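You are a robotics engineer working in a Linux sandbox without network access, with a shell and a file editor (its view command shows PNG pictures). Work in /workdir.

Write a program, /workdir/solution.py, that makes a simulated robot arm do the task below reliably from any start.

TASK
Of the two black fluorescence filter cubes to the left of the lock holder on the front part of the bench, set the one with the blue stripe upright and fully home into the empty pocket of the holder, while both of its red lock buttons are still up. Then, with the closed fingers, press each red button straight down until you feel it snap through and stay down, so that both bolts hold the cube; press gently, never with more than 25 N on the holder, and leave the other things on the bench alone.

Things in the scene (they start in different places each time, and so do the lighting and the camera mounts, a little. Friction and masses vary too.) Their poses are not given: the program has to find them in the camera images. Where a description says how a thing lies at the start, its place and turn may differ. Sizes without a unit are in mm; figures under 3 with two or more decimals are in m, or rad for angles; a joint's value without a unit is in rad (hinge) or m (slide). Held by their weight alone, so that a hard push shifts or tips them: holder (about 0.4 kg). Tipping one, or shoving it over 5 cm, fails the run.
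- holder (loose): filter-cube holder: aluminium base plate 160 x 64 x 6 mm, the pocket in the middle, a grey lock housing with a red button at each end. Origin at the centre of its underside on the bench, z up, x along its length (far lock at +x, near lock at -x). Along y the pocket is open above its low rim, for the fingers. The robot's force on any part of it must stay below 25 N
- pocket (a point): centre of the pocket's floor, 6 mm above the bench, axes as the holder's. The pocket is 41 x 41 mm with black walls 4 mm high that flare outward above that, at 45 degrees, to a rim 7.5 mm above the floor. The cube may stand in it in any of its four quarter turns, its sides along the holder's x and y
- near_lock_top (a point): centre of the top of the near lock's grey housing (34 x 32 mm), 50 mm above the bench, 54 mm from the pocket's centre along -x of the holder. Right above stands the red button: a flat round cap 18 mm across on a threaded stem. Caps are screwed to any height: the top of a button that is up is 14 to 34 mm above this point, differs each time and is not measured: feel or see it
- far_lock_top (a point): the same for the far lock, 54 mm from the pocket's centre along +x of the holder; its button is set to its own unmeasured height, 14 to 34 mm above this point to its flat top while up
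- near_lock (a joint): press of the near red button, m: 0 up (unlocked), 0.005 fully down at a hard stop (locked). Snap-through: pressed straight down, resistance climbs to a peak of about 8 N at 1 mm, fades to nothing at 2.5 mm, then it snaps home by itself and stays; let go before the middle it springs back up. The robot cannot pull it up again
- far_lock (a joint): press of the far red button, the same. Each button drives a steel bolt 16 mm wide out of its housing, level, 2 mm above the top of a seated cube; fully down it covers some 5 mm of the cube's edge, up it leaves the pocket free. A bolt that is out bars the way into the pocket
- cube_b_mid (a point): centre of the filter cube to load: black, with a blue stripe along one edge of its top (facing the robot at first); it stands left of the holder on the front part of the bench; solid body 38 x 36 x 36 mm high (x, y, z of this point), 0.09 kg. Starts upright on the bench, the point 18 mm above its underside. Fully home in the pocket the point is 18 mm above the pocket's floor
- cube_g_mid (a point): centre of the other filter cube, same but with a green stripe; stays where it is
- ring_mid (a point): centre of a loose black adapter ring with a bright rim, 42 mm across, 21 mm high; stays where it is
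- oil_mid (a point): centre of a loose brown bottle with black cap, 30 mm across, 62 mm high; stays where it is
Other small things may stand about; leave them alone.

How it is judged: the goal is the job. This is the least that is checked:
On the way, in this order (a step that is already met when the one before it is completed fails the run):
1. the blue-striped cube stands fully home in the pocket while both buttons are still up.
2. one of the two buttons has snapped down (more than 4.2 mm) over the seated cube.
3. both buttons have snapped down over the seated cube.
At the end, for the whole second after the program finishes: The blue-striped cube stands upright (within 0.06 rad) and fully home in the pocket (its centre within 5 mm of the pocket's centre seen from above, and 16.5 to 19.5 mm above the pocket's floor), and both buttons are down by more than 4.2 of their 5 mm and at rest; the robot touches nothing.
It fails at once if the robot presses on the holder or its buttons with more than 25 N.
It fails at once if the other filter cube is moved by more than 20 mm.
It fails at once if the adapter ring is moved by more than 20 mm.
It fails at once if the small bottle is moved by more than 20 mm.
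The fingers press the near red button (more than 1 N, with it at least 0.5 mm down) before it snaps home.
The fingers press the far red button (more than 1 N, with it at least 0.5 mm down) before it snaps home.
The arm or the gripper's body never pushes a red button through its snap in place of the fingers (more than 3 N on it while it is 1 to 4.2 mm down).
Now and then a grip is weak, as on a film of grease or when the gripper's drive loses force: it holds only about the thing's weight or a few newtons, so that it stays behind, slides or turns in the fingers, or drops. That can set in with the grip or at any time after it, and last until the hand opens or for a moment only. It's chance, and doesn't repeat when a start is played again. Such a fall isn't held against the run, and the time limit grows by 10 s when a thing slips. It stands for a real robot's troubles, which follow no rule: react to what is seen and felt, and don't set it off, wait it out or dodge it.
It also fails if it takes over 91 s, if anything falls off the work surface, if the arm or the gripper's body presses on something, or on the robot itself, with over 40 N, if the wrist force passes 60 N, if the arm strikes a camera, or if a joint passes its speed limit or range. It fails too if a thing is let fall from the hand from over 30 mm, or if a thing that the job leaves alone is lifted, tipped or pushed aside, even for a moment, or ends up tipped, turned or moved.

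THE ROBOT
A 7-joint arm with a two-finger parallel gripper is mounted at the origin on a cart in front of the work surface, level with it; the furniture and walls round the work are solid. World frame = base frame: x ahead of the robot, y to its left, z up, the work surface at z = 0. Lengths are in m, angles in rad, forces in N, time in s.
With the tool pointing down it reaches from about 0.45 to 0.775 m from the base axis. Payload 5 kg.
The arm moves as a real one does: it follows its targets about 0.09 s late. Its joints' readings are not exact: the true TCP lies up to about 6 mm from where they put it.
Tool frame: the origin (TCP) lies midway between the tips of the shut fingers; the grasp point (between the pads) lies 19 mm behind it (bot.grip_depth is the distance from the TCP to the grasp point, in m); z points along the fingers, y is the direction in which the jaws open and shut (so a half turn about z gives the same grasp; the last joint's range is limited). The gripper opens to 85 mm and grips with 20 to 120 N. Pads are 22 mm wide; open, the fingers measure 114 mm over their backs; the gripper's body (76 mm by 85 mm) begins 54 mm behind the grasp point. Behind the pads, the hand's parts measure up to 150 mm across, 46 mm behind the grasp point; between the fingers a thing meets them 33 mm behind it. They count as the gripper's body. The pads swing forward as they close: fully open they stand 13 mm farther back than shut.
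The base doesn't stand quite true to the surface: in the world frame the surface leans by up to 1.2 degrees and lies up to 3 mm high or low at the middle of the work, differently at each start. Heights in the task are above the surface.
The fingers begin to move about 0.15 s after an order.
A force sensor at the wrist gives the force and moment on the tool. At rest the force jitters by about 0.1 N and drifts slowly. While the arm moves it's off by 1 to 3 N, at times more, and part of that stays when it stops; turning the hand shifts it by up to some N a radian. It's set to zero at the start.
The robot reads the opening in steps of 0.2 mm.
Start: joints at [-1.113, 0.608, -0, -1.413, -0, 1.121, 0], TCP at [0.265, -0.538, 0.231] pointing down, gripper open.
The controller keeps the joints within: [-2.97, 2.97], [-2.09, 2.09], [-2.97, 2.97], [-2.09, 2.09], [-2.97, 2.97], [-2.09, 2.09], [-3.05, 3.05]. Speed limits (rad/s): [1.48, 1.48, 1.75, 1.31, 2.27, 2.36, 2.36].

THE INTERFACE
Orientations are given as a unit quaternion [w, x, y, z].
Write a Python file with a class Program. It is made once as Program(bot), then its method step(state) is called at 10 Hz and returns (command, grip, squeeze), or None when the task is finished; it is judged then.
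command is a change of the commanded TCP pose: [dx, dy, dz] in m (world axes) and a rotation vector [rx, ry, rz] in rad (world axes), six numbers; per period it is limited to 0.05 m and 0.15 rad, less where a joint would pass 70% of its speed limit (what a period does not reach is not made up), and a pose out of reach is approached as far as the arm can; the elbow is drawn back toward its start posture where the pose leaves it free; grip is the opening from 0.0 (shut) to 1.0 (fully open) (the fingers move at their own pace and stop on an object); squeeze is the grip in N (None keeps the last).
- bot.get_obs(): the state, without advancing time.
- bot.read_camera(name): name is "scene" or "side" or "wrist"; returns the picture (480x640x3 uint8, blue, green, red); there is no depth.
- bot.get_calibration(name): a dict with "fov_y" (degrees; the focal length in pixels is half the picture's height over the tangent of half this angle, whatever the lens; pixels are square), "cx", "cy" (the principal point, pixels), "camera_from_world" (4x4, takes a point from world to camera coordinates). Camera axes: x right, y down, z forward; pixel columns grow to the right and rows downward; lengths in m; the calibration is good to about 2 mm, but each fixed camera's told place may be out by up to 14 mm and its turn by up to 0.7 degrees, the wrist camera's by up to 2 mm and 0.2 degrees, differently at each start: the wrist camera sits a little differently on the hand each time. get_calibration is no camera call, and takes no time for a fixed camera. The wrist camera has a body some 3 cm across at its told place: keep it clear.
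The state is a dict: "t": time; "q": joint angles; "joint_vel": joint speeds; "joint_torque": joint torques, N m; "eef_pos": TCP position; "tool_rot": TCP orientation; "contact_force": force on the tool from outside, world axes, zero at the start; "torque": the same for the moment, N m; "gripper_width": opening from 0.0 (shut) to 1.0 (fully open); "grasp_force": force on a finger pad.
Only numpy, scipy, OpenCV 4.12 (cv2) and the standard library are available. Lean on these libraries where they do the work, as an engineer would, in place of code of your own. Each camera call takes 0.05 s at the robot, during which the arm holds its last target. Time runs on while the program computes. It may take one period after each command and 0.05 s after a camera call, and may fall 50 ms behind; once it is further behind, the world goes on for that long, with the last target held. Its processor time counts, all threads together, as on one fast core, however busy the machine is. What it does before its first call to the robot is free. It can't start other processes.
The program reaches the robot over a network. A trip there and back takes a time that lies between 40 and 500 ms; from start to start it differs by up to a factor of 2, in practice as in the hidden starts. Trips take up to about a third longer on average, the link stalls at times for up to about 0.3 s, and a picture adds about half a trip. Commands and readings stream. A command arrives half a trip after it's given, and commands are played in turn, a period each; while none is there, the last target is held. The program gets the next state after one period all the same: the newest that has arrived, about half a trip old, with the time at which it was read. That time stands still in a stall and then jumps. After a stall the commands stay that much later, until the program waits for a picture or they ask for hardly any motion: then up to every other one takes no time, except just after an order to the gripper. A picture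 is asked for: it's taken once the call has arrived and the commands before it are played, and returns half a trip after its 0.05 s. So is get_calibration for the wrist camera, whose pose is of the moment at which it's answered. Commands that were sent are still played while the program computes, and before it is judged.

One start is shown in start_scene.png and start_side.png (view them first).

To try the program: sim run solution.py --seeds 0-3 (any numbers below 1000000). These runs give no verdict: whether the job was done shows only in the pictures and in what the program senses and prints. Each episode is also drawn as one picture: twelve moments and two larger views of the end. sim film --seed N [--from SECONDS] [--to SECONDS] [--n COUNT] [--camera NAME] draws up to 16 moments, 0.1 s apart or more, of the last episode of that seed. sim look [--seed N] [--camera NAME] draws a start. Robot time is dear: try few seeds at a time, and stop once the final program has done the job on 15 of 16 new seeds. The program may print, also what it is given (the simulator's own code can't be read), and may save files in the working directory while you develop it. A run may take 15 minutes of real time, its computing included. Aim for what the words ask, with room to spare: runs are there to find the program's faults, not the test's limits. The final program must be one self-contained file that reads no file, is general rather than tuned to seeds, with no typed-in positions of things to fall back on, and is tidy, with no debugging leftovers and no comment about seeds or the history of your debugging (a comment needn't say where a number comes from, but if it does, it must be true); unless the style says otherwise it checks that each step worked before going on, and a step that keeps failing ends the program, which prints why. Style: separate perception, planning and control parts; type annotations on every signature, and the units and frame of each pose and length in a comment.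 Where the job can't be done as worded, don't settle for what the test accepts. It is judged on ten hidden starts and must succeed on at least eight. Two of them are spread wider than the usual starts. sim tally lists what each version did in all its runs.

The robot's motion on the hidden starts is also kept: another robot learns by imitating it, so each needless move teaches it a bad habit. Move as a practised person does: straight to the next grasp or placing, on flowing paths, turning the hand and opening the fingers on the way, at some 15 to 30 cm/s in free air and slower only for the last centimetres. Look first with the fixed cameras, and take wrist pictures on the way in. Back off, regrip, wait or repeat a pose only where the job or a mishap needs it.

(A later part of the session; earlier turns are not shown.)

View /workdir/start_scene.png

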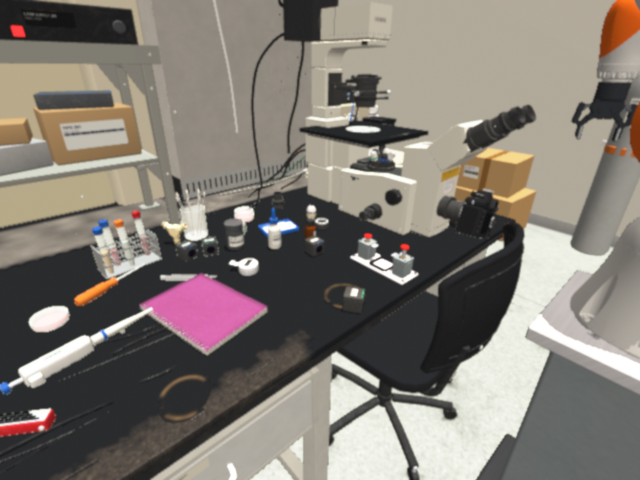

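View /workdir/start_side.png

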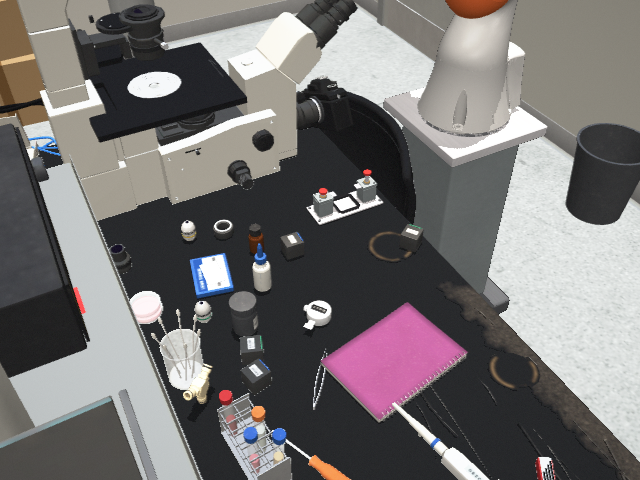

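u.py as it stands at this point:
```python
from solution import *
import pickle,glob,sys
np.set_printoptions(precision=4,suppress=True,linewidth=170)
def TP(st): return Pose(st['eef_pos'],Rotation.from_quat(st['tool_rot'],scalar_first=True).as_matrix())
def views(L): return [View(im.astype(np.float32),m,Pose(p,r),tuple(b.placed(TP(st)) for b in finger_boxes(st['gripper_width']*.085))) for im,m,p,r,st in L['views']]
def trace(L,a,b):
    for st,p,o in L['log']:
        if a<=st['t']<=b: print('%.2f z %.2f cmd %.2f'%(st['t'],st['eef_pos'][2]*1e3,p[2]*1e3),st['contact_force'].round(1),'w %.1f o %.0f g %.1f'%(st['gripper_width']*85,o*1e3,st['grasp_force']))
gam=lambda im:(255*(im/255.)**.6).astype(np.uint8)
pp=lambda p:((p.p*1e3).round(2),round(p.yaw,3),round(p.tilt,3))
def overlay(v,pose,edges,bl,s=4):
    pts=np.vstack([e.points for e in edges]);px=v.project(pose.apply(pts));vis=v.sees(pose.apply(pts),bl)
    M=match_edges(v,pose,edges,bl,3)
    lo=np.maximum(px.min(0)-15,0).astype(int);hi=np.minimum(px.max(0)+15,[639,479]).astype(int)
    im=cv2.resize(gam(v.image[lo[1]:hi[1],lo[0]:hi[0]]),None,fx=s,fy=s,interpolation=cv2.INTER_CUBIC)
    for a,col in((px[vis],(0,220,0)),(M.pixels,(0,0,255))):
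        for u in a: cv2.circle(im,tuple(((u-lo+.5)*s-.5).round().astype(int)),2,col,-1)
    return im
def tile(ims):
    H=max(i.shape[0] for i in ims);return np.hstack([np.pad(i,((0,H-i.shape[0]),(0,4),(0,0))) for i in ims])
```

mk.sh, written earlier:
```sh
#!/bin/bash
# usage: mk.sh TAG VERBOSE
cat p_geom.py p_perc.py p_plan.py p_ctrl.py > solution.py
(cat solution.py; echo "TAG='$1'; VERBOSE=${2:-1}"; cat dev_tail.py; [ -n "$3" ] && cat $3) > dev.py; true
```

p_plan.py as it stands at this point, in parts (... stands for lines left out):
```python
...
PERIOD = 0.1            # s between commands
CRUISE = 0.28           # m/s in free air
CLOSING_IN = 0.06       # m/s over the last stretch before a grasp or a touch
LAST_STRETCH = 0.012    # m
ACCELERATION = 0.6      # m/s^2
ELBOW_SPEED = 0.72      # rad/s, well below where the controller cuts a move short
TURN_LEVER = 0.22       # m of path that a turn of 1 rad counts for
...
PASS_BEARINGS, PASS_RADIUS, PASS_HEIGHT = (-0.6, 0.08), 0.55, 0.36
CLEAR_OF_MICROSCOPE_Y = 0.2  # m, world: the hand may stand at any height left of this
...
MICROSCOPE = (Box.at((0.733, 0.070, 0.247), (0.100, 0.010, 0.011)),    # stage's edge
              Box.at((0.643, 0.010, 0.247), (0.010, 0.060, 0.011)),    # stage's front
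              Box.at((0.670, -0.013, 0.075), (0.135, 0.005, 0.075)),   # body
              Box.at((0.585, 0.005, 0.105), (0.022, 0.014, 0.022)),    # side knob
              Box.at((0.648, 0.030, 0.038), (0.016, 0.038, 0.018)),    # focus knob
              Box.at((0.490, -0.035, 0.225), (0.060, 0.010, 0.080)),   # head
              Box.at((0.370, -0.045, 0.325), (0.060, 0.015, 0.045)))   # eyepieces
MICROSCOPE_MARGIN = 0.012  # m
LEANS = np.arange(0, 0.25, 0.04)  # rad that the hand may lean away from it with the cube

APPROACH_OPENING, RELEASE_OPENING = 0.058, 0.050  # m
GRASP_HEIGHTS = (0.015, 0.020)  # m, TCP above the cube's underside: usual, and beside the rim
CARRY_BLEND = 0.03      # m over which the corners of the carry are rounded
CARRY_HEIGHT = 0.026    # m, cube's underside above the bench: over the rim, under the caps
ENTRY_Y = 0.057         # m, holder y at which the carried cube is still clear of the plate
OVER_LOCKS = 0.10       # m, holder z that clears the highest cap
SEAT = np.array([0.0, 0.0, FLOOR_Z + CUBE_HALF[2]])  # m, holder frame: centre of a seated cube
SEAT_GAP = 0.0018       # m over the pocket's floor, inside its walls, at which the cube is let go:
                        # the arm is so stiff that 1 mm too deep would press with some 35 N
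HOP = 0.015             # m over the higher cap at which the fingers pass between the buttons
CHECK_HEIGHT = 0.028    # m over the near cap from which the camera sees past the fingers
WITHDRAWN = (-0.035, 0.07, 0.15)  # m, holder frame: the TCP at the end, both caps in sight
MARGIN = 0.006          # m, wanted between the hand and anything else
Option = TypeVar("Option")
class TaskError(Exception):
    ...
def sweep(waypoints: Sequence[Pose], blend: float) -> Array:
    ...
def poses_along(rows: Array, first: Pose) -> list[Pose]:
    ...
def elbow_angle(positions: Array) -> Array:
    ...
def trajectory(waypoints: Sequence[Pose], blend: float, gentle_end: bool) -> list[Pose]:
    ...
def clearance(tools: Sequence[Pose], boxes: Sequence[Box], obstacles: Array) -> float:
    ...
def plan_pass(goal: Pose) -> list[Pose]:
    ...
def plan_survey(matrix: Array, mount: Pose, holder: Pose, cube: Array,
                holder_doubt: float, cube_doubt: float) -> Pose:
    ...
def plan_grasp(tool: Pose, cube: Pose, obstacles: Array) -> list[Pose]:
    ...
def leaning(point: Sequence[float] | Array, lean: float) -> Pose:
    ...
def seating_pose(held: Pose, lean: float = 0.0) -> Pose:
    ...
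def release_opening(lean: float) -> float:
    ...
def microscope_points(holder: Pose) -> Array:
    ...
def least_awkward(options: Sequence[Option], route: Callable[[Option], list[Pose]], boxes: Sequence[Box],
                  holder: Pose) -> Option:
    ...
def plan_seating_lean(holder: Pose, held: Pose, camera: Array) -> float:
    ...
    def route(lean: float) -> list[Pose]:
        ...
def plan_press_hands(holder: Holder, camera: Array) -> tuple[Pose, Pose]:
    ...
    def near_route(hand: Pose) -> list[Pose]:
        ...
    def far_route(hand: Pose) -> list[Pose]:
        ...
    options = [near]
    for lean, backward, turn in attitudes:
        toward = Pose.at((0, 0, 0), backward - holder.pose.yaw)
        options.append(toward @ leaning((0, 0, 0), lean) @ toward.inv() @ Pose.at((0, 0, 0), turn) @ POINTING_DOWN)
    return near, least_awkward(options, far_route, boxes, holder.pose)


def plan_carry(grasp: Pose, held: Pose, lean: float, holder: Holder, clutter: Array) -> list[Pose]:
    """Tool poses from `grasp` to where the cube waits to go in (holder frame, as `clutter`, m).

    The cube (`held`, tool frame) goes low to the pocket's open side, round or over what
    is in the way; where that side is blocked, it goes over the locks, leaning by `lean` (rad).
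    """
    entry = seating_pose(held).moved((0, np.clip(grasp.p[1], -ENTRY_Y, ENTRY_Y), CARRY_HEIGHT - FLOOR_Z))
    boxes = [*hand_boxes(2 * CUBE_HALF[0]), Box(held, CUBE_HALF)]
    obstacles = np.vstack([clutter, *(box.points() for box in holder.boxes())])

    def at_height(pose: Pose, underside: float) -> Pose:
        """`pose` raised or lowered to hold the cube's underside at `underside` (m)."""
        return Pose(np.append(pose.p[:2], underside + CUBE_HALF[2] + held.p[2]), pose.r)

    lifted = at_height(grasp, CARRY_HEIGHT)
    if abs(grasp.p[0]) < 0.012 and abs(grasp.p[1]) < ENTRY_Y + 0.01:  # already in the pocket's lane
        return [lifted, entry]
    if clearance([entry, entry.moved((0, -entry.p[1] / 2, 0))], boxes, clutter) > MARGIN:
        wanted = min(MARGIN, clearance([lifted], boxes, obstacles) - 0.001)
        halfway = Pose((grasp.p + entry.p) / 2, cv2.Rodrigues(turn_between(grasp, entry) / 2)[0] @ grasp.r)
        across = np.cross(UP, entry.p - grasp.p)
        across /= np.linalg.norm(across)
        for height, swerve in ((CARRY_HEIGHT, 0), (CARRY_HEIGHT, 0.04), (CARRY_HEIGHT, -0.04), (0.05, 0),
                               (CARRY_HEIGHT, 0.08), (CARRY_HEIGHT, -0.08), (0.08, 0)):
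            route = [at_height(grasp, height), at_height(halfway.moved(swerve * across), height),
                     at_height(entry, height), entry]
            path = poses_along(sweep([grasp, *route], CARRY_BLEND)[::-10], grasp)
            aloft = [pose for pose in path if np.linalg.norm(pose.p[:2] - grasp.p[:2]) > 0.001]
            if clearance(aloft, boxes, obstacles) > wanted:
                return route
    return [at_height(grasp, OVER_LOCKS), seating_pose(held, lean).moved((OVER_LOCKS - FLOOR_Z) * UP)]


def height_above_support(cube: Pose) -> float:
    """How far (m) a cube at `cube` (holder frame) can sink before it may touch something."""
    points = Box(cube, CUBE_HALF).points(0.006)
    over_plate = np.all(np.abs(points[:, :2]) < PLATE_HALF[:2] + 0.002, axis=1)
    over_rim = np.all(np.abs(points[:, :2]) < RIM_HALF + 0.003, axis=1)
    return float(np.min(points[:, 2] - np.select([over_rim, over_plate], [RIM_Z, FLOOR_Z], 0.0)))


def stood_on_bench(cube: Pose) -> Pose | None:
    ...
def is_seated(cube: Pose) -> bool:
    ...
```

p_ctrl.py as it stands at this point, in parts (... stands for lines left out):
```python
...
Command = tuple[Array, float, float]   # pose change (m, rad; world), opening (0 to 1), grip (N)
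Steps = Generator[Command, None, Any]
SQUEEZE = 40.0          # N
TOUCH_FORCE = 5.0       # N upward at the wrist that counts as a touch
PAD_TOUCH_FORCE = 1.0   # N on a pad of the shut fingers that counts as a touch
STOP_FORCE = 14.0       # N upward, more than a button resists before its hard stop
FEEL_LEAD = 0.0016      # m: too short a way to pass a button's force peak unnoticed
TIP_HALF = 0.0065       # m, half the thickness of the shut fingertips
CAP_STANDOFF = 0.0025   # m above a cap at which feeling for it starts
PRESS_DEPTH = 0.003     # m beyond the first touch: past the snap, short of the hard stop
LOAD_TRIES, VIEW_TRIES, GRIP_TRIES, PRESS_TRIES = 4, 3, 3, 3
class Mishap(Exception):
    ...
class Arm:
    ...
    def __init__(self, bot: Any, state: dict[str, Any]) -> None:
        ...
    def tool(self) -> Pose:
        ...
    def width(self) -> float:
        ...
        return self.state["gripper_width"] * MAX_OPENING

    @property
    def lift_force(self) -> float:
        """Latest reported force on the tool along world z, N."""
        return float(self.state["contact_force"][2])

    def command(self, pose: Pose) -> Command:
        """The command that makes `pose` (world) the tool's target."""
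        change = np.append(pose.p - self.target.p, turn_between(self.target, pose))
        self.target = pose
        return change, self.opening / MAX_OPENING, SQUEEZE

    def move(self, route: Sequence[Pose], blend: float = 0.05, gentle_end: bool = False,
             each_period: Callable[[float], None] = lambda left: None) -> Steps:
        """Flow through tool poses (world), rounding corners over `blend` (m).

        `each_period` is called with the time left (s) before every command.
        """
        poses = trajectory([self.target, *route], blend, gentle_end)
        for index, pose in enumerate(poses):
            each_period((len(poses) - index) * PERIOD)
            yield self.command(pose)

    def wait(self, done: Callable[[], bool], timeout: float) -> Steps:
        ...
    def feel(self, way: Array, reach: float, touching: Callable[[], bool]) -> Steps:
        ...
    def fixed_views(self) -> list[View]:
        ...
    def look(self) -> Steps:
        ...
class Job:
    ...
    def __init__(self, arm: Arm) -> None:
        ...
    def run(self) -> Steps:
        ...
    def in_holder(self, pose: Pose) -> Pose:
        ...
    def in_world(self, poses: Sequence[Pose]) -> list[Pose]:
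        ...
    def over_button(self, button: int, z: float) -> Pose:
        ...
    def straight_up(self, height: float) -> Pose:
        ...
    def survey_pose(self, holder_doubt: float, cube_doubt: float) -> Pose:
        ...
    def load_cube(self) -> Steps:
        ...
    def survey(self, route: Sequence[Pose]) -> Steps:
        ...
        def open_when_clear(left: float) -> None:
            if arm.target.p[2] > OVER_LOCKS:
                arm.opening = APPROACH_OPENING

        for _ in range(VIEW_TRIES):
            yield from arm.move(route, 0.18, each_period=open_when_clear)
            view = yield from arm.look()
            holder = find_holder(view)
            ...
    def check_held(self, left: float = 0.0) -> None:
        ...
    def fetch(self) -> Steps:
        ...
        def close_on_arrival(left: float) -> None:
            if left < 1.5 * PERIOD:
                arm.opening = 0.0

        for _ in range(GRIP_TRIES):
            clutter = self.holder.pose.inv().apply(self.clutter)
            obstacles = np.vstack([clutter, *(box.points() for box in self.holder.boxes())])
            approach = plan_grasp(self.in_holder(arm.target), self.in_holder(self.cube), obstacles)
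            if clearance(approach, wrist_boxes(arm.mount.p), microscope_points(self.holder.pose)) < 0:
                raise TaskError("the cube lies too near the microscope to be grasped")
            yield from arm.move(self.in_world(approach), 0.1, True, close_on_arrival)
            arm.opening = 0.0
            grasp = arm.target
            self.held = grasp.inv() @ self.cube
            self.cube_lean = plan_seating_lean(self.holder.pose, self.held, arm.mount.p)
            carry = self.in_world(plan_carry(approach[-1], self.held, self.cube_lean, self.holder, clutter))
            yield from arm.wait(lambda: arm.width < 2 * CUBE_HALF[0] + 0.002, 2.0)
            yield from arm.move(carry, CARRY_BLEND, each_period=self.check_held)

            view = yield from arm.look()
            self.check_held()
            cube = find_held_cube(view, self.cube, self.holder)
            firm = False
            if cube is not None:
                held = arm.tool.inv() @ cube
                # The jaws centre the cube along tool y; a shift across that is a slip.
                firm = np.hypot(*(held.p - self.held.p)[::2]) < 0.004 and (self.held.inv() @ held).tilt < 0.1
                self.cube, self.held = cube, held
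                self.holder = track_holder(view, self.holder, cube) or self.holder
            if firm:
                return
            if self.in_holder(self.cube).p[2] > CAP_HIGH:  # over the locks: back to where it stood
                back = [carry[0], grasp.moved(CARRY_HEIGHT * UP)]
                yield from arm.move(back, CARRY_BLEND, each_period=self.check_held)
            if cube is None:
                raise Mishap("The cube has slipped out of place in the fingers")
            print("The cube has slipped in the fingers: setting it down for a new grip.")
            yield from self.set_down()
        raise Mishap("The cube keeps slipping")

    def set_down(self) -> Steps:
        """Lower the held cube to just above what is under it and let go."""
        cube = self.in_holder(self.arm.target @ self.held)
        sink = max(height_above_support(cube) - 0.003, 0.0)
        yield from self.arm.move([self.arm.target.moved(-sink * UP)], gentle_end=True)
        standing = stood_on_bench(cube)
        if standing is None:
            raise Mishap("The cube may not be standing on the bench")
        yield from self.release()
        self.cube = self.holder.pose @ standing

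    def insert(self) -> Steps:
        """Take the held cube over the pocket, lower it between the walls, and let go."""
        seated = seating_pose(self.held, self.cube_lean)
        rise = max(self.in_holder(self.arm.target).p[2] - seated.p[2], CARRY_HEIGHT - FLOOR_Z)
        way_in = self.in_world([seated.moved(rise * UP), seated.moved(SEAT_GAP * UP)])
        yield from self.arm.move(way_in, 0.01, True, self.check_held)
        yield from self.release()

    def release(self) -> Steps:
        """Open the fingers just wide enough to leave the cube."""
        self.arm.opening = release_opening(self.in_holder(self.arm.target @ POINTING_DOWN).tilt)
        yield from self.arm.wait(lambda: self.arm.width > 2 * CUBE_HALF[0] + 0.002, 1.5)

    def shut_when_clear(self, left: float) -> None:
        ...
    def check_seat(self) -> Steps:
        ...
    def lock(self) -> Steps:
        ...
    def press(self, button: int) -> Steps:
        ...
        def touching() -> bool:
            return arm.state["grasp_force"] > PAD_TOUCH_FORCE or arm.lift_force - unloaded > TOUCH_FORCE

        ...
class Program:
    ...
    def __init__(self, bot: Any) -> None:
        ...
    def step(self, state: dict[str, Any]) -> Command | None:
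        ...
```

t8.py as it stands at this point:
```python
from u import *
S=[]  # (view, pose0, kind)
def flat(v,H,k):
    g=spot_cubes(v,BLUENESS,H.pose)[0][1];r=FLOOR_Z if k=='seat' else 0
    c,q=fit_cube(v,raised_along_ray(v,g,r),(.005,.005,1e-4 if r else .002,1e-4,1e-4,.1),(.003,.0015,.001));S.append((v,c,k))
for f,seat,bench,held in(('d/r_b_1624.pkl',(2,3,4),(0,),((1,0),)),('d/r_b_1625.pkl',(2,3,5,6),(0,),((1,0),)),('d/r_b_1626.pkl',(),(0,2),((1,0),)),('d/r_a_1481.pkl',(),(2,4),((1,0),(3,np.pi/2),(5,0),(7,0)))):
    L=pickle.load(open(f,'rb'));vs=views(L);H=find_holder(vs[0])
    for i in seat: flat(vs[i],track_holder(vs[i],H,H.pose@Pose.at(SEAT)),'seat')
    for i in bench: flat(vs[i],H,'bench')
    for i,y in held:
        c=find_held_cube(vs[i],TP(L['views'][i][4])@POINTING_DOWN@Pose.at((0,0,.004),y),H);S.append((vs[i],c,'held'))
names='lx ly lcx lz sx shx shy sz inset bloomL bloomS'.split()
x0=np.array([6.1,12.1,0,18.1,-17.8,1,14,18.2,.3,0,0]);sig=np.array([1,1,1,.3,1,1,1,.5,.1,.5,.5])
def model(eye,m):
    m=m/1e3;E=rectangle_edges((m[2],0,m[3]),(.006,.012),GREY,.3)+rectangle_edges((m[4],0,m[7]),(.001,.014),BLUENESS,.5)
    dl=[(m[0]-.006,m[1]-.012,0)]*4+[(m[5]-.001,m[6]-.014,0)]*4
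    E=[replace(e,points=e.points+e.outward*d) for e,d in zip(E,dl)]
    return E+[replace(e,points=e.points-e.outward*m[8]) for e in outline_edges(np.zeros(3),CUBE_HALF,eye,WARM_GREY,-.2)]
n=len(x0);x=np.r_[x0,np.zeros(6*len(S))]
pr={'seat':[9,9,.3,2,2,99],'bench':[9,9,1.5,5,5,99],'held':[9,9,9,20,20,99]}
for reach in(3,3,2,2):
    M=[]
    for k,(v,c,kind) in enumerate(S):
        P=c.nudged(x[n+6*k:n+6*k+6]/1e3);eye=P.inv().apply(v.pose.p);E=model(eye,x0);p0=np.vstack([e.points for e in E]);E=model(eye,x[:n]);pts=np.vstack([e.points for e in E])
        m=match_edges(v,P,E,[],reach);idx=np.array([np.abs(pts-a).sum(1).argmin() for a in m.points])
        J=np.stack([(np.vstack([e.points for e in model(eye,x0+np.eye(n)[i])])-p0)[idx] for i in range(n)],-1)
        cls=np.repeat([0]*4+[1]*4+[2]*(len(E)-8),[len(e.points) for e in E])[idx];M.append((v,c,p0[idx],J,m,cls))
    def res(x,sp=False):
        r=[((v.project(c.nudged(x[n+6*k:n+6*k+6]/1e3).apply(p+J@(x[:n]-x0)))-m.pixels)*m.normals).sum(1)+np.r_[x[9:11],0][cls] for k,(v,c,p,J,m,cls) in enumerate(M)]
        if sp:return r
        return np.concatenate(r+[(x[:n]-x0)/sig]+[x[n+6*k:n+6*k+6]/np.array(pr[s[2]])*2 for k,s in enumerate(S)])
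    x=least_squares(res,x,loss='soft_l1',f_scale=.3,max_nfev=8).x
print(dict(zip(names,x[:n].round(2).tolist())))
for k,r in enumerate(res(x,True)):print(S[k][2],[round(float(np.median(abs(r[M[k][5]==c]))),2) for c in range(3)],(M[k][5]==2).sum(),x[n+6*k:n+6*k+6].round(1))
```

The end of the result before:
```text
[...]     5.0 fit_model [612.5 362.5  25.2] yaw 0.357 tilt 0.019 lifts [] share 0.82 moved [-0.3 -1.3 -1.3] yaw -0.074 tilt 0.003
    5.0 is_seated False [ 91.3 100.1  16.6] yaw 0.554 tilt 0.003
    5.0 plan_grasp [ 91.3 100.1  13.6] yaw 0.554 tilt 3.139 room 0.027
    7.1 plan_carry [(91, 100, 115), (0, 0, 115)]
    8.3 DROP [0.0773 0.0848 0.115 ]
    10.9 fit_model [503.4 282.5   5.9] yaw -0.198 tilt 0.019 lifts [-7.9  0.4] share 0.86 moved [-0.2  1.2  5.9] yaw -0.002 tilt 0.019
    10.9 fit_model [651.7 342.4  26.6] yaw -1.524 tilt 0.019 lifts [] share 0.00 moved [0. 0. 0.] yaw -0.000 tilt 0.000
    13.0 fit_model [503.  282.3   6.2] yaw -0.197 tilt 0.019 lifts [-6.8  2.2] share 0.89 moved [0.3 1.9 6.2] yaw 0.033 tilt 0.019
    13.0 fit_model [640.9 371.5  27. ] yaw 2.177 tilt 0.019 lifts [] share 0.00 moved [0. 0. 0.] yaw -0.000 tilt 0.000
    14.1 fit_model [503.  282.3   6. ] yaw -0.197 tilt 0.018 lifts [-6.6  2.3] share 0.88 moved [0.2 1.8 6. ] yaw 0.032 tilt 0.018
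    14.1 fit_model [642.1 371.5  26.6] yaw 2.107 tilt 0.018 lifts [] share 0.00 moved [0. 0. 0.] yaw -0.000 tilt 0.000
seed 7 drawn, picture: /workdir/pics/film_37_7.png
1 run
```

```bash
cd /workdir; sim film --seed 13 --from 9.1 --n 8 --camera wrist; python3 - <<'E'
from u import *
L=pickle.load(open('d/r_D_3488.pkl','rb'));cv2.imwrite('d/a.png',np.hstack([gam(v.image) for v in views(L)[1:3]]))
E
```

View /workdir/d/a.png

View /workdir/pics/part_2_13.png

```text
picture: /workdir/pics/part_2_13.png
```

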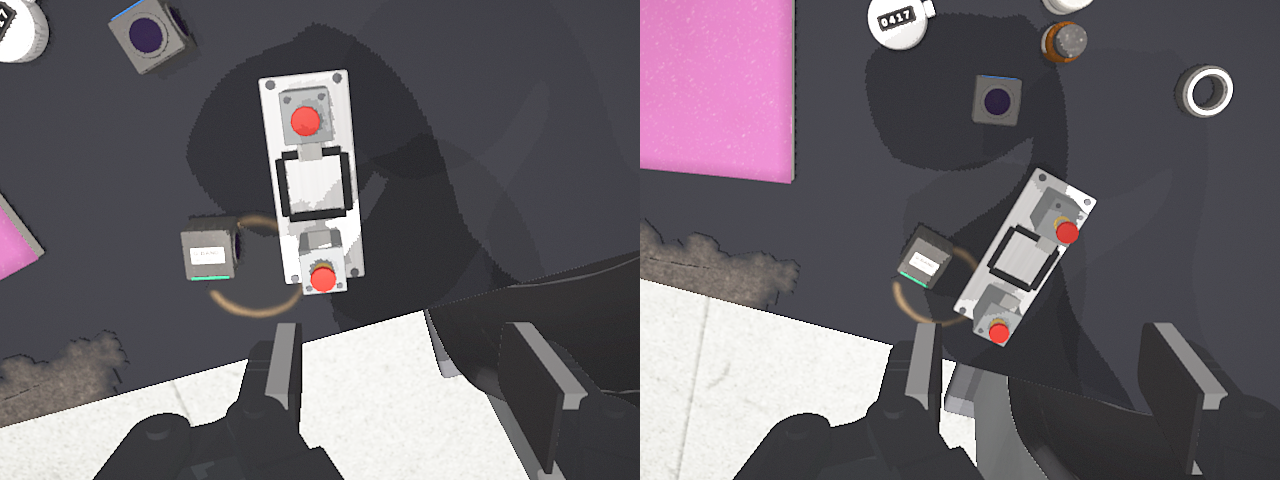

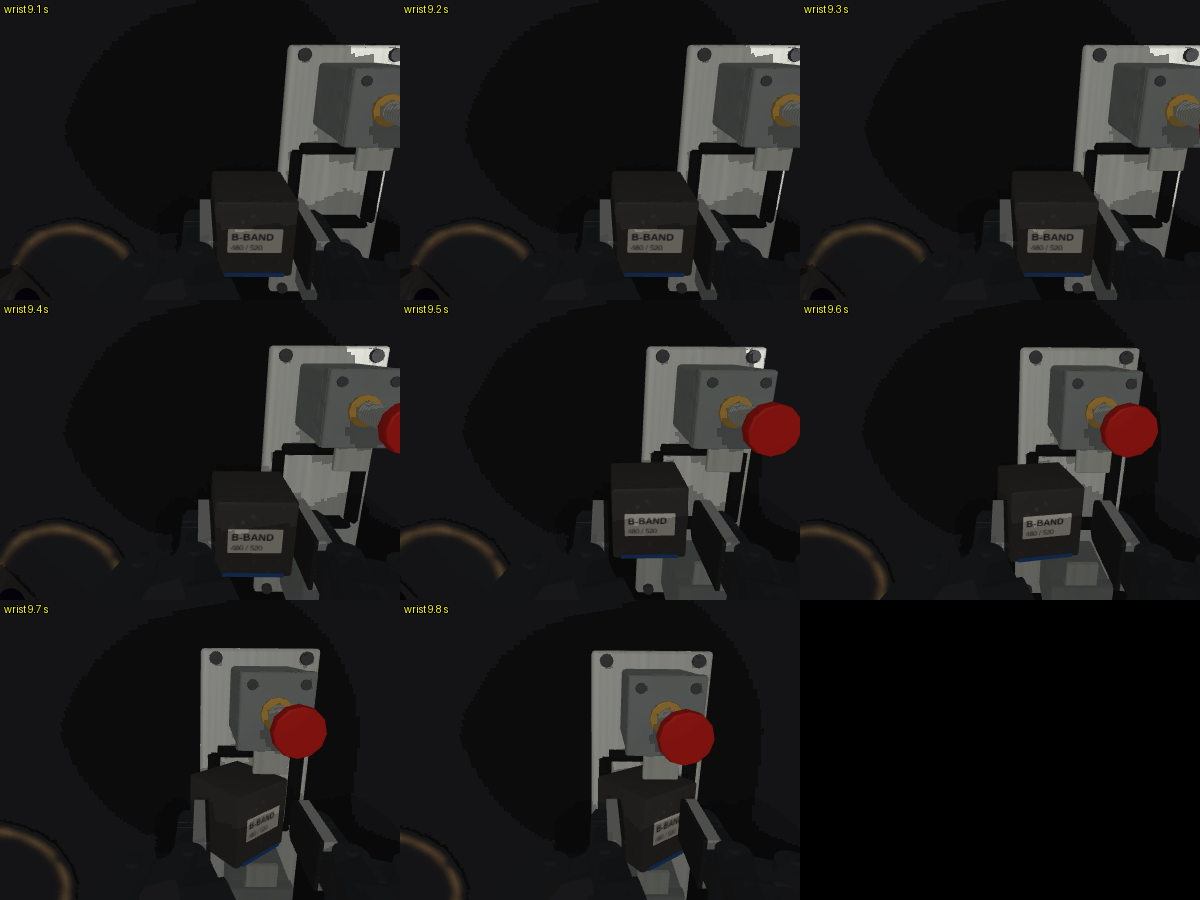

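```bash
cd /workdir; python3 - <<'E'
s=open('p_plan.py').read()
a=s.index('def plan_carry');b=s.index('def height_above')
s=s[:a]+'''def plan_carry(grasp: Pose, held: Pose, lean: float, holder: Holder, clutter: Array) -> list[Pose]:
    """Tool poses from `grasp` to where the cube waits to go in (holder frame, as `clutter`, m).

    The cube (`held`, tool frame) goes as low as it can to the pocket's open side, round or
    over what is in the way; failing that it goes over the locks, leaning by `lean` (rad).
    """
    beside = seating_pose(held).moved((0, np.clip(grasp.p[1], -ENTRY_Y, ENTRY_Y), 0))
    boxes = [*hand_boxes(2 * CUBE_HALF[0]), Box(held, CUBE_HALF)]
    obstacles = np.vstack([clutter, *(box.points() for box in holder.boxes())])

    def at_height(pose: Pose, underside: float) -> Pose:
        """`pose` raised or lowered to hold the cube's underside at `underside` (m)."""
        return Pose(np.append(pose.p[:2], underside + CUBE_HALF[2] + held.p[2]), pose.r)

    low, middle, high = CARRY_HEIGHTS
    if abs(grasp.p[0]) < 0.012 and abs(grasp.p[1]) < ENTRY_Y + 0.01:  # already in the pocket's lane
        return [at_height(grasp, low), at_height(beside, low)]
    wanted = min(MARGIN, clearance([at_height(grasp, low)], boxes, obstacles) - 0.001)
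    halfway = Pose((grasp.p + beside.p) / 2, cv2.Rodrigues(turn_between(grasp, beside) / 2)[0] @ grasp.r)
    across = np.cross(UP, beside.p - grasp.p)
    across /= np.linalg.norm(across)
    ways = ((low, 0), (low, 0.04), (low, -0.04), (middle, 0), (middle, 0.04), (middle, -0.04), (high, 0))
    for entry_height in (low, middle):
        entry = at_height(beside, entry_height)
        if clearance([entry, entry.moved((0, -entry.p[1] / 2, 0))], boxes, clutter) < MARGIN:
            continue
        for height, swerve in (way for way in ways if way[0] >= entry_height):
            route = [at_height(pose, height) for pose in (grasp, halfway.moved(swerve * across), entry)] + [entry]
            path = poses_along(sweep([grasp, *route], CARRY_BLEND)[::-10], grasp)
            aloft = [pose for pose in path if np.linalg.norm(pose.p[:2] - grasp.p[:2]) > 0.001]
            if clearance(aloft, boxes, obstacles) > wanted:
                return route
    return [at_height(grasp, OVER_LOCKS), seating_pose(held, lean).moved((OVER_LOCKS - FLOOR_Z) * UP)]


'''+s[b:]
a=s.index('CARRY_HEIGHT = ');b=s.index('ENTRY_Y =')
s=s[:a]+'''CARRY_HEIGHTS = (0.026, 0.053, 0.08)  # m, cube's underside: over the rim, a cube, the bottle
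'''+s[b:]
open('p_plan.py','w').write(s)
s=open('p_ctrl.py').read()
s=s.replace('''            if self.in_holder(self.cube).p[2] > CAP_HIGH:  # over the locks: back to where it stood
                back = [carry[0], grasp.moved(CARRY_HEIGHT * UP)]
''','''            if carry[-1].p[2] - grasp.p[2] > CARRY_HEIGHTS[0] + 0.015:  # no room below: take it back
                back = [pose.moved(0.015 * UP) for pose in carry[-2::-1]] + [grasp.moved(CARRY_HEIGHTS[0] * UP)]
''').replace('CARRY_HEIGHT - FLOOR_Z','CARRY_HEIGHTS[0] - FLOOR_Z')
open('p_ctrl.py','w').write(s)
E
mkf(){ (cat fault.py; echo "$2") > f_$1.py; ./mk.sh $1 1 f_$1.py; cp dev.py dev_$1.py; }
for v in "E 0.009" "G 0.026"; do set -- $v; mkf $1 'TRIG=lambda p: False
_ins=Job.insert
def ins(self):
    if F.get("s"): yield from _ins(self); return
    F["s"]=1; s=seating_pose(self.held)
    yield from self.arm.move(self.in_world([s.moved((0,'$2',.02)),s.moved((0,'$2',.011))]),.01,True); yield from self.release()
Job.insert=ins'; done
(sim run dev_E.py --seeds 13 > oA.txt &  sim run dev_G.py --seeds 7 > oB.txt; wait); cat oA.txt oB.txt | grep -v -e least_awk -e plan_survey | cut -c1-170
python3 - <<'E'
from u import *
L=pickle.load(open('d/r_b_1626.pkl','rb'));trace(L,6.8,9.0)
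E
```

```text
seed 13: ran (26.62 s, 0.3 s of it while the program computed)
  peaks (forces smoothed over 0.04 s; joint_speed as a share of its limit): {'wrist_N': 8.65, 'joint_speed': 0.61}
  printed:
    The cube is not home in the pocket: looking again.
    Done: the cube is home and both buttons are down.
    d/r_E_3621.pkl
    4.6 fit_model [496.9 172.    6.1] yaw -0.173 tilt 0.008 lifts [4.3 7.7] share 0.88 moved [0.9 2.5 6.1] yaw 0.006 tilt 0.008
    4.6 fit_model [531.7 357.6  24.5] yaw -0.606 tilt 0.008 lifts [] share 0.87 moved [-0.   0.8 -0.4] yaw 0.056 tilt 0.000
    4.6 is_seated False [  2.2 189.   17.6] yaw -0.433 tilt 0.000
    4.6 plan_grasp [  2.2 189.   14.6] yaw -0.433 tilt 3.141 room 0.030
    6.8 plan_carry [(2, 189, 41), (1, 123, 41), (0, 57, 41), (0, 57, 41)]
    8.7 fit_model [505.1 227.2  50.8] yaw -0.178 tilt 0.017 lifts [] share 0.85 moved [-1.7 -1.   0.5] yaw -0.005 tilt 0.009
    8.7 fit_model [497.2 173.3   6.2] yaw -0.173 tilt 0.008 lifts [0. 0.] share 0.74 moved [0.  1.3 0.1] yaw -0.000 tilt 0.000
    11.4 fit_model [496.7 172.5   5.8] yaw -0.173 tilt 0.008 lifts [-0.  0.] share 0.67 moved [-0.3 -0.8 -0.4] yaw -0.000 tilt 0.000
    11.4 fit_model [497.  175.7  28.8] yaw -0.126 tilt 0.008 lifts [] share 0.46 moved [ 0.5 -0.9 -1. ] yaw -0.022 tilt 0.001
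    11.4 fit_model [498.4 179.4  33.2] yaw -0.158 tilt 0.228 lifts [] share 0.71 moved [ 0.9  2.7 -0.7] yaw -0.054 tilt 0.223
    11.4 is_seated False [ 0.4  7.2 27.4] yaw 0.016 tilt 0.223
    12.9 fit_model [496.3 172.7   6.2] yaw -0.173 tilt 0.010 lifts [4.5 8.7] share 0.72 moved [1.8 4.1 6.2] yaw 0.011 tilt 0.010
    12.9 fit_model [496.4 176.4  30.2] yaw -0.090 tilt 0.010 lifts [] share 0.53 moved [ 0.3  0.4 -0. ] yaw 0.014 tilt 0.001
    12.9 fit_model [497.5 179.9  32.3] yaw -0.158 tilt 0.265 lifts [] share 0.82 moved [-0.   2.9 -1.9] yaw -0.055 tilt 0.258
    12.9 is_seated False [-0.2  7.5 26.1] yaw 0.015 tilt 0.258
    12.9 plan_grasp [-0.2  7.  28. ] yaw 0.015 tilt 2.884 room 0.005
    14.7 plan_carry [(0, 7, 46), (0, 7, 46)]
    16.1 fit_model [498.7 177.6  51. ] yaw -0.176 tilt 0.018 lifts [] share 0.79 moved [ 1.3 -1.3  0.8] yaw -0.003 tilt 0.022
    16.1 fit_model [497.2 173.1   5.8] yaw -0.173 tilt 0.009 lifts [ 0. -0.] share 0.78 moved [ 0.8  0.5 -0.4] yaw 0.001 tilt 0.001
    18.6 fit_model [496.8 172.6   5.8] yaw -0.174 tilt 0.009 lifts [-0.  0.] share 0.81 moved [-0.3 -0.6  0.1] yaw -0.002 tilt 0.000
    18.6 fit_model [496.7 172.1  29.7] yaw -0.173 tilt 0.010 lifts [] share 0.87 moved [ 0.4 -1.2 -0.2] yaw -0.068 tilt 0.003
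    18.6 fit_model [496.7 172.1  29.3] yaw -0.174 tilt 0.013 lifts [] share 0.89 moved [-0.1 -1.6 -4.5] yaw -0.069 tilt 0.009
    18.6 is_seated True [-0.1 -0.3 23.8] yaw 0.001 tilt 0.003
    20.7 feel True depth 3.77 F 4.1 dt 1.2
    21.1 press 0 True depth vs vision 3.9 caps [0.0785 0.0827]
    23.3 feel True depth 2.85 F 5.1 dt 1.0
    23.8 press 1 True depth vs vision 4.5 caps [0.0785 0.0827]
    25.0 fit_model [496.4 172.6   5.7] yaw -0.173 tilt 0.009 lifts [-4.7 -4.8] share 0.85 moved [-0.4 -0.  -0.2] yaw 0.001 tilt 0.000
seed 13 drawn, picture: /workdir/pics/film_38_13.png
1 run
seed 7: ran (18.43 s, 0.17 s of it while the program computed)
  peaks (forces smoothed over 0.04 s; joint_speed as a share of its limit): {'wrist_N': 7.09, 'joint_speed': 0.51}
  printed:
    The cube cannot be made out in the pocket: looking again.
    Stopped: the wrist camera does not show the blue cube upright.
    d/r_G_3623.pkl
    5.0 fit_model [503.6 282.6   5.9] yaw -0.197 tilt 0.021 lifts [-7.   2.8] share 0.85 moved [0.  1.8 5.9] yaw 0.032 tilt 0.021
    5.0 fit_model [612.5 362.5  25.2] yaw 0.357 tilt 0.019 lifts [] share 0.82 moved [-0.3 -1.3 -1.3] yaw -0.074 tilt 0.003
    5.0 is_seated False [ 91.3 100.1  16.6] yaw 0.554 tilt 0.003
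    5.0 plan_grasp [ 91.3 100.1  13.6] yaw 0.554 tilt 3.139 room 0.027
    7.1 plan_carry [(91, 100, 68), (46, 79, 68), (0, 57, 68), (0, 57, 68)]
    9.1 fit_model [516.1 337.3  79.8] yaw -0.196 tilt 0.027 lifts [] share 0.82 moved [2.1 0.6 1.8] yaw 0.002 tilt 0.007
    9.1 fit_model [504.7 283.3   6. ] yaw -0.196 tilt 0.021 lifts [ 0. -0.] share 0.70 moved [0.9 1.  0.1] yaw 0.002 tilt 0.000
    11.7 fit_model [504.  282.8   5.1] yaw -0.197 tilt 0.021 lifts [-0.  0.] share 0.77 moved [-0.6 -0.7 -0.9] yaw -0.002 tilt 0.000
    11.7 fit_model [526.4 338.1  24.3] yaw -1.454 tilt 0.021 lifts [] share 0.00 moved [0. 0. 0.] yaw 0.000 tilt 0.000
    11.7 fit_model [517.7 332.7  50.3] yaw -1.523 tilt 0.232 lifts [] share 0.18 moved [ 3.2 -9.  22.1] yaw -0.070 tilt 0.241
    13.2 fit_model [503.4 282.2   5.7] yaw -0.197 tilt 0.018 lifts [-8.3  0.4] share 0.87 moved [-0.4  1.1  5.7] yaw -0.003 tilt 0.018
    13.2 fit_model [530.9 357.7  25.1] yaw 0.458 tilt 0.018 lifts [] share 0.10 moved [-1.5 -0.6  0. ] yaw -0.043 tilt 0.000
    14.6 fit_model [503.6 282.4   5.6] yaw -0.197 tilt 0.019 lifts [-8.   1.3] share 0.87 moved [-0.4  1.2  5.6] yaw 0.000 tilt 0.019
    14.6 fit_model [514.  338.1  25. ] yaw -1.772 tilt 0.020 lifts [] share 0.13 moved [-0.5  0.4  0.5] yaw -0.039 tilt 0.000
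    14.6 fit_model [515.4 333.   36.6] yaw -1.785 tilt 0.192 lifts [] share 0.27 moved [3.3 1.8 8.1] yaw -0.050 tilt 0.209
    16.4 fit_model [503.6 282.8   5.9] yaw -0.198 tilt 0.024 lifts [-8.1  0.1] share 0.87 moved [-0.4  1.6  5.9] yaw 0.012 tilt 0.024
seed 7 drawn, picture: /workdir/pics/film_39_7.png
1 run
6.88 z 15.81 cmd 15.80 [-0.4 -0.2 -0.6] w 43.7 o 0 g 0.0
6.98 z 16.00 cmd 18.61 [-0.7 -0.2  3.5] w 35.1 o 0 g 40.0
7.08 z 15.99 cmd 26.90 [-0.7 -0.4  4.8] w 35.1 o 0 g 40.3
7.18 z 16.13 cmd 34.91 [-0.4 -0.1 -2.2] w 35.1 o 0 g 40.0
7.28 z 18.45 cmd 39.98 [-0.1 -0.6 -2.7] w 35.1 o 0 g 40.0
7.38 z 25.34 cmd 41.61 [-0.4  0.7 -1.5] w 35.1 o 0 g 40.0
7.48 z 33.20 cmd 41.41 [-0.2  1.5 -0.6] w 35.1 o 0 g 40.0
7.58 z 38.77 cmd 41.16 [-0.4  1.4 -0.5] w 35.1 o 0 g 40.0
7.68 z 41.14 cmd 40.91 [-1.4  1.4 -0.6] w 35.1 o 0 g 40.0
7.78 z 41.40 cmd 40.67 [-1.1  0.3 -0.8] w 35.1 o 0 g 40.0
7.88 z 41.17 cmd 40.42 [-0.4 -0.3  0. ] w 35.1 o 0 g 40.0
7.98 z 40.93 cmd 40.17 [-1.3 -0.1 -0.5] w 35.5 o 0 g 19.5
8.08 z 40.69 cmd 39.94 [ 0.4  0.3 -0.6] w 35.7 o 0 g 6.0
8.18 z 40.44 cmd 39.76 [-0.6 -0.9 -1.1] w 34.3 o 0 g 44.4
8.28 z 40.19 cmd 39.63 [-0.6 -0.1 -0.5] w 34.3 o 0 g 44.4
8.38 z 39.96 cmd 39.55 [-0.7 -2.1  0.2] w 34.3 o 0 g 44.4
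8.48 z 39.77 cmd 39.52 [ 0.3 -1.6 -1. ] w 34.3 o 0 g 44.4
8.58 z 39.63 cmd 39.52 [ 0.3 -1.6 -1.1] w 34.3 o 0 g 44.4
8.68 z 39.55 cmd 37.35 [ 0.  -1.4 -0.9] w 34.3 o 0 g 44.4
```

```bash
cd /workdir; python3 - <<'E'
s=open('p_ctrl.py').read()
s=s.replace('''             each_period: Callable[[float], None] = lambda left: None) -> Steps:
        """Flow through tool poses (world), rounding corners over `blend` (m).

        `each_period` is called with the time left (s) before every command.
        """
        poses = trajectory([self.target, *route], blend, gentle_end)
        for index, pose in enumerate(poses):
            each_period((len(poses) - index) * PERIOD)
            yield self.command(pose)
''','''             each_period: Callable[[float], bool | None] = lambda left: None) -> Steps:
        """Flow through tool poses (world), rounding corners over `blend` (m).

        `each_period` is told the time left (s) before every command, and may return True
        to break off.  Returns whether the move was completed.
        """
        poses = trajectory([self.target, *route], blend, gentle_end)
        for index, pose in enumerate(poses):
            if each_period((len(poses) - index) * PERIOD):
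                return False
            yield self.command(pose)
        return True
''')
s=s.replace('''    def command(self''','''    @property
    def pad_force(self) -> float:
        """Latest reported force on a finger pad, N."""
        return float(self.state["grasp_force"])

    def command(self''').replace('arm.state["grasp_force"] > PAD','arm.pad_force > PAD')
a=s.index('            view = yield from arm.look()\n            self.check_held()');b=s.index('    def set_down')
s=s[:a]+'''            slip = yield from self.measure_grip()
            if slip is not None and slip[0] < 0.004 and slip[1] < 0.1:
                return
            if carry[-1].p[2] - grasp.p[2] > CARRY_HEIGHTS[0] + 0.015:  # no room below: take it back
                back = [pose.moved(0.015 * UP) for pose in carry[-2::-1]]
                yield from arm.move([*back, grasp.moved(CARRY_HEIGHTS[0] * UP)], CARRY_BLEND,
                                    each_period=self.check_held)
            if slip is None:
                raise Mishap("The cube has slipped out of place in the fingers")
            print("The cube has slipped in the fingers: setting it down for a new grip.")
            yield from self.set_down()
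        raise Mishap("The cube keeps slipping")

    def measure_grip(self) -> Steps:
        """Measure the held cube and the holder in one picture, so that camera errors cancel.

        Returns how far the cube has slid (m) and turned (rad) in the fingers, or None if it
        cannot be made out.
        """
        view = yield from self.arm.look()
        self.check_held()
        cube = find_held_cube(view, self.cube, self.holder)
        if cube is None:
            return None
        before, self.held, self.cube = self.held, self.arm.tool.inv() @ cube, cube
        self.holder = track_holder(view, self.holder, cube) or self.holder
        shift = self.held.p - before.p  # along tool y it is just the jaws centring the cube
        return float(np.hypot(shift[0], shift[2])), (before.inv() @ self.held).tilt

'''+s[b:]
a=s.index('    def insert');b=s.index('    def release')
s=s[:a]+'''    def way_in(self) -> list[Pose]:
        """Tool poses (world) above the pocket and down in it, for the cube as it is held."""
        seated = seating_pose(self.held, self.cube_lean)
        rise = max(self.in_holder(self.arm.target).p[2] - seated.p[2], CARRY_HEIGHTS[0] - FLOOR_Z)
        return self.in_world([seated.moved(rise * UP), seated.moved(SEAT_GAP * UP)])

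    def insert(self) -> Steps:
        """Take the held cube over the pocket, lower it between the walls, and let go."""
        arm = self.arm
        width, force = arm.width, arm.pad_force

        def grip_wavers(left: float) -> bool:
            self.check_held()
            return abs(arm.width - width) > 0.0005 or arm.pad_force < 0.6 * force

        above, inside = self.way_in()
        if not (yield from arm.move([above, inside], 0.01, True, grip_wavers)):
            print("The grip has wavered: measuring the cube again over the pocket.")
            yield from arm.move([pose.moved(0.01 * UP) for pose in (arm.target, above)], 0.01,
                                each_period=self.check_held)
            slip = yield from self.measure_grip()
            if slip is None or slip[1] > 0.2:
                raise Mishap("The cube has slipped out of place in the fingers")
            yield from arm.move(self.way_in(), 0.01, True, self.check_held)
        yield from self.release()

'''+s[b:]
open('p_ctrl.py','w').write(s)
E
cat > f_W.py <<'E'

_cmd = Arm.command; _mg = Job.measure_grip; F = dict(n=0)
def mg(self):
    r = yield from _mg(self); _say('slip', r)
    if F['n'] == 0: F['n'] = 1
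    return r
Job.measure_grip = mg
def cmd(self, pose):
    c, g, s = _cmd(self, pose)
    if F['n'] == 1: F['n'] = 2; g = 0.0362 / 0.085; _say('WAVER')
    return c, g, s
Arm.command = cmd
E
./mk.sh W 1 f_W.py; sim run dev.py --seeds 13,16 | grep -v -e least_awk -e plan_survey | cut -c1-170
```

```text
seed 13: ran (30.82 s, 0.29 s of it while the program computed)
  peaks (forces smoothed over 0.04 s; joint_speed as a share of its limit): {'wrist_N': 9.48, 'joint_speed': 0.46}
  printed:
    The grip has wavered: measuring the cube again over the pocket.
    The cube is not in the fingers: looking again.
    The cube has slipped in the fingers: setting it down for a new grip.
    The cube may not be standing on the bench: looking again.
    Done: the cube is home and both buttons are down.
    d/r_W_3692.pkl
    4.6 fit_model [496.9 172.    6.1] yaw -0.173 tilt 0.008 lifts [4.3 7.7] share 0.88 moved [0.9 2.5 6.1] yaw 0.006 tilt 0.008
    4.6 fit_model [531.7 357.6  24.5] yaw -0.606 tilt 0.008 lifts [] share 0.87 moved [-0.   0.8 -0.4] yaw 0.056 tilt 0.000
    4.6 is_seated False [  2.2 189.   17.6] yaw -0.433 tilt 0.000
    4.6 plan_grasp [  2.2 189.   14.6] yaw -0.433 tilt 3.141 room 0.030
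    6.8 plan_carry [(2, 189, 41), (1, 123, 41), (0, 57, 41), (0, 57, 41)]
    8.7 fit_model [505.1 227.2  50.8] yaw -0.178 tilt 0.017 lifts [] share 0.85 moved [-1.7 -1.   0.5] yaw -0.005 tilt 0.009
    8.7 fit_model [497.2 173.3   6.2] yaw -0.173 tilt 0.008 lifts [0. 0.] share 0.74 moved [0.  1.3 0.1] yaw -0.000 tilt 0.000
    8.7 slip (0.0017839309824371286, 0.00887053198679772)
    8.7 WAVER
    11.5 fit_model [496.1 172.4   6.1] yaw -0.174 tilt 0.010 lifts [4.6 8.5] share 0.83 moved [1.9 4.5 6.1] yaw 0.012 tilt 0.010
    11.5 fit_model [504.4 224.9  25.5] yaw -0.212 tilt 0.063 lifts [] share 0.71 moved [ 0.5 -0.6  1. ] yaw 0.032 tilt 0.071
    11.5 fit_model [505.1 224.9  28. ] yaw -0.210 tilt 0.082 lifts [] share 0.73 moved [ 0.3 -1.  -0.5] yaw 0.033 tilt 0.090
    11.5 is_seated False [-1.1 53.2 19. ] yaw -0.038 tilt 0.071
    11.5 plan_grasp [-1.  53.4 21. ] yaw -0.038 tilt 3.071 room 0.010
    13.2 plan_carry [(-1, 53, 46), (0, 53, 46)]
    14.4 fit_model [506.  222.3  51.8] yaw -0.169 tilt 0.097 lifts [] share 0.85 moved [ 0.8 -2.2  1.4] yaw 0.005 tilt 0.104
    14.4 fit_model [497.1 173.3   6.2] yaw -0.173 tilt 0.010 lifts [0. 0.] share 0.75 moved [0.8 1.  0.1] yaw 0.000 tilt 0.000
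    14.4 slip (0.0016025398381919673, 0.10408751493430939)
    16.9 fit_model [496.1 172.4   6. ] yaw -0.173 tilt 0.009 lifts [4.6 8.8] share 0.86 moved [1.9 4.5 6. ] yaw 0.013 tilt 0.009
    16.9 fit_model [506.  227.2  24.2] yaw -0.128 tilt 0.012 lifts [] share 0.81 moved [ 0.1 -0.5 -0.1] yaw -0.024 tilt 0.004
    16.9 fit_model [505.9 227.3  23.6] yaw -0.130 tilt 0.022 lifts [] share 0.83 moved [-1.  -0.9 -4.7] yaw -0.027 tilt 0.016
    16.9 is_seated False [ 0.1 55.8 17.9] yaw 0.045 tilt 0.004
    16.9 plan_grasp [ 0.1 55.8 19.9] yaw 0.045 tilt 3.138 room 0.006
    18.5 plan_carry [(0, 56, 46), (0, 56, 46)]
    19.6 fit_model [507.  225.9  50.2] yaw -0.169 tilt 0.017 lifts [] share 0.88 moved [ 1.2 -1.  -0.1] yaw 0.004 tilt 0.008
    19.6 fit_model [497.  173.2   6.1] yaw -0.174 tilt 0.009 lifts [0. 0.] share 0.76 moved [0.7 1.  0.1] yaw -0.001 tilt 0.000
    19.6 slip (0.0012345584202565283, 0.007883709891874183)
    22.5 fit_model [496.8 172.5   5.9] yaw -0.174 tilt 0.009 lifts [-0.  0.] share 0.84 moved [-0.  -0.8 -0.2] yaw -0.000 tilt 0.000
    22.5 fit_model [496.4 172.4  29.6] yaw -0.163 tilt 0.010 lifts [] share 0.88 moved [ 0.5 -1.  -0.3] yaw -0.058 tilt 0.002
    22.5 fit_model [496.4 172.4  29.3] yaw -0.163 tilt 0.013 lifts [] share 0.89 moved [-0.1 -1.4 -4.6] yaw -0.059 tilt 0.007
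    22.5 is_seated True [-0.5  0.  23.7] yaw 0.011 tilt 0.002
    24.8 feel True depth 4.07 F 5.2 dt 1.5
    25.2 press 0 True depth vs vision 4.0 caps [0.0786 0.0828]
    27.5 feel True depth 2.77 F 6.1 dt 1.1
    27.9 press 1 True depth vs vision 4.2 caps [0.0786 0.0828]
    29.1 fit_model [496.4 172.4   5.7] yaw -0.173 tilt 0.009 lifts [-4.8 -4.9] share 0.86 moved [-0.4 -0.1 -0.3] yaw 0.001 tilt 0.000
seed 16: ran (25.72 s, 0.34 s of it while the program computed)
  peaks (forces smoothed over 0.04 s; joint_speed as a share of its limit): {'wrist_N': 7.96, 'joint_speed': 0.59}
  printed:
    The grip has wavered: measuring the cube again over the pocket.
    The cube is not in the fingers: looking again.
    Done: the cube is home and both buttons are down.
    d/r_W_3693.pkl
    4.8 fit_model [582.1 127.    9.4] yaw -0.113 tilt 0.002 lifts [-4.7 -0.1] share 0.70 moved [0.5 2.2 9.4] yaw 0.023 tilt 0.002
    4.8 fit_model [531.7 421.   26.5] yaw 0.554 tilt 0.002 lifts [] share 0.90 moved [-0.  -1.  -0.3] yaw -0.031 tilt 0.000
    4.8 is_seated False [-83.4 286.3  17.7] yaw 0.667 tilt 0.000
    4.8 plan_grasp [-83.4 286.3  14.7] yaw 0.667 tilt 3.141 room 0.030
    7.0 plan_carry [(-83, 286, 41), (-42, 172, 41), (0, 57, 41), (0, 57, 41)]
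    9.3 fit_model [589.  184.   53.1] yaw -0.115 tilt 0.007 lifts [] share 0.83 moved [ 0.5  0.3 -0.2] yaw -0.001 tilt 0.008
    9.3 fit_model [583.3 128.3   9.8] yaw -0.115 tilt 0.002 lifts [0. 0.] share 0.59 moved [1.  1.4 0.3] yaw -0.002 tilt 0.000
    9.3 slip (0.0005269387612554887, 0.008212917379780913)
    9.3 WAVER
    12.1 fit_model [581.8 127.1   9.2] yaw -0.113 tilt 0.002 lifts [-4.6  0.1] share 0.71 moved [0.2 1.9 9.2] yaw 0.021 tilt 0.002
    12.1 fit_model [587.5 190.4  27. ] yaw -0.084 tilt 0.002 lifts [] share 0.78 moved [ 0.1 -0.8 -0. ] yaw -0.041 tilt 0.001
    12.1 fit_model [585.6 190.4  25.5] yaw -0.091 tilt 0.102 lifts [] share 0.82 moved [-2.6 -1.6 -5.6] yaw -0.048 tilt 0.102
    12.1 is_seated False [-1.4 63.6 18. ] yaw 0.029 tilt 0.001
    12.1 plan_grasp [-1.4 63.6 20. ] yaw 0.029 tilt 3.141 room 0.006
    13.9 plan_carry [(-1, 64, 46), (0, 57, 46)]
    15.0 fit_model [589.9 183.9  53.5] yaw -0.114 tilt 0.002 lifts [] share 0.84 moved [1.7 0.3 0.4] yaw -0.001 tilt 0.003
    15.0 fit_model [583.1 127.8   9.7] yaw -0.114 tilt 0.003 lifts [ 0. -0.] share 0.57 moved [1.3 0.9 0.5] yaw -0.001 tilt 0.000
    15.0 slip (0.0017109365760799077, 0.003497948274319978)
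    17.8 fit_model [582.9 127.5   9.4] yaw -0.113 tilt 0.003 lifts [-0.  0.] share 0.83 moved [-0.2 -0.4 -0.3] yaw 0.001 tilt 0.001
    17.8 fit_model [582.3 127.8  33.5] yaw -0.111 tilt 0.002 lifts [] share 0.77 moved [ 0.5 -1.1  0.1] yaw -0.067 tilt 0.002
    17.8 fit_model [582.3 127.8  33.4] yaw -0.111 tilt 0.003 lifts [] share 0.78 moved [-0.1 -1.5 -4.1] yaw -0.068 tilt 0.006
    17.8 is_seated True [-0.6  0.2 24.1] yaw 0.002 tilt 0.002
    20.0 feel True depth 4.22 F 5.8 dt 1.3
    20.4 press 0 True depth vs vision 4.4 caps [0.0694 0.0741]
    22.4 feel True depth 1.73 F 3.7 dt 0.8
    22.8 press 1 True depth vs vision 2.6 caps [0.0694 0.0741]
    24.1 fit_model [582.3 127.3   8.9] yaw -0.114 tilt 0.004 lifts [-4.9 -4.9] share 0.71 moved [-0.6 -0.2 -0.5] yaw -0.001 tilt 0.000
seed 13 drawn, picture: /workdir/pics/film_41_13.png
seed 16 drawn, picture: /workdir/pics/film_41_16.png
2 run
```

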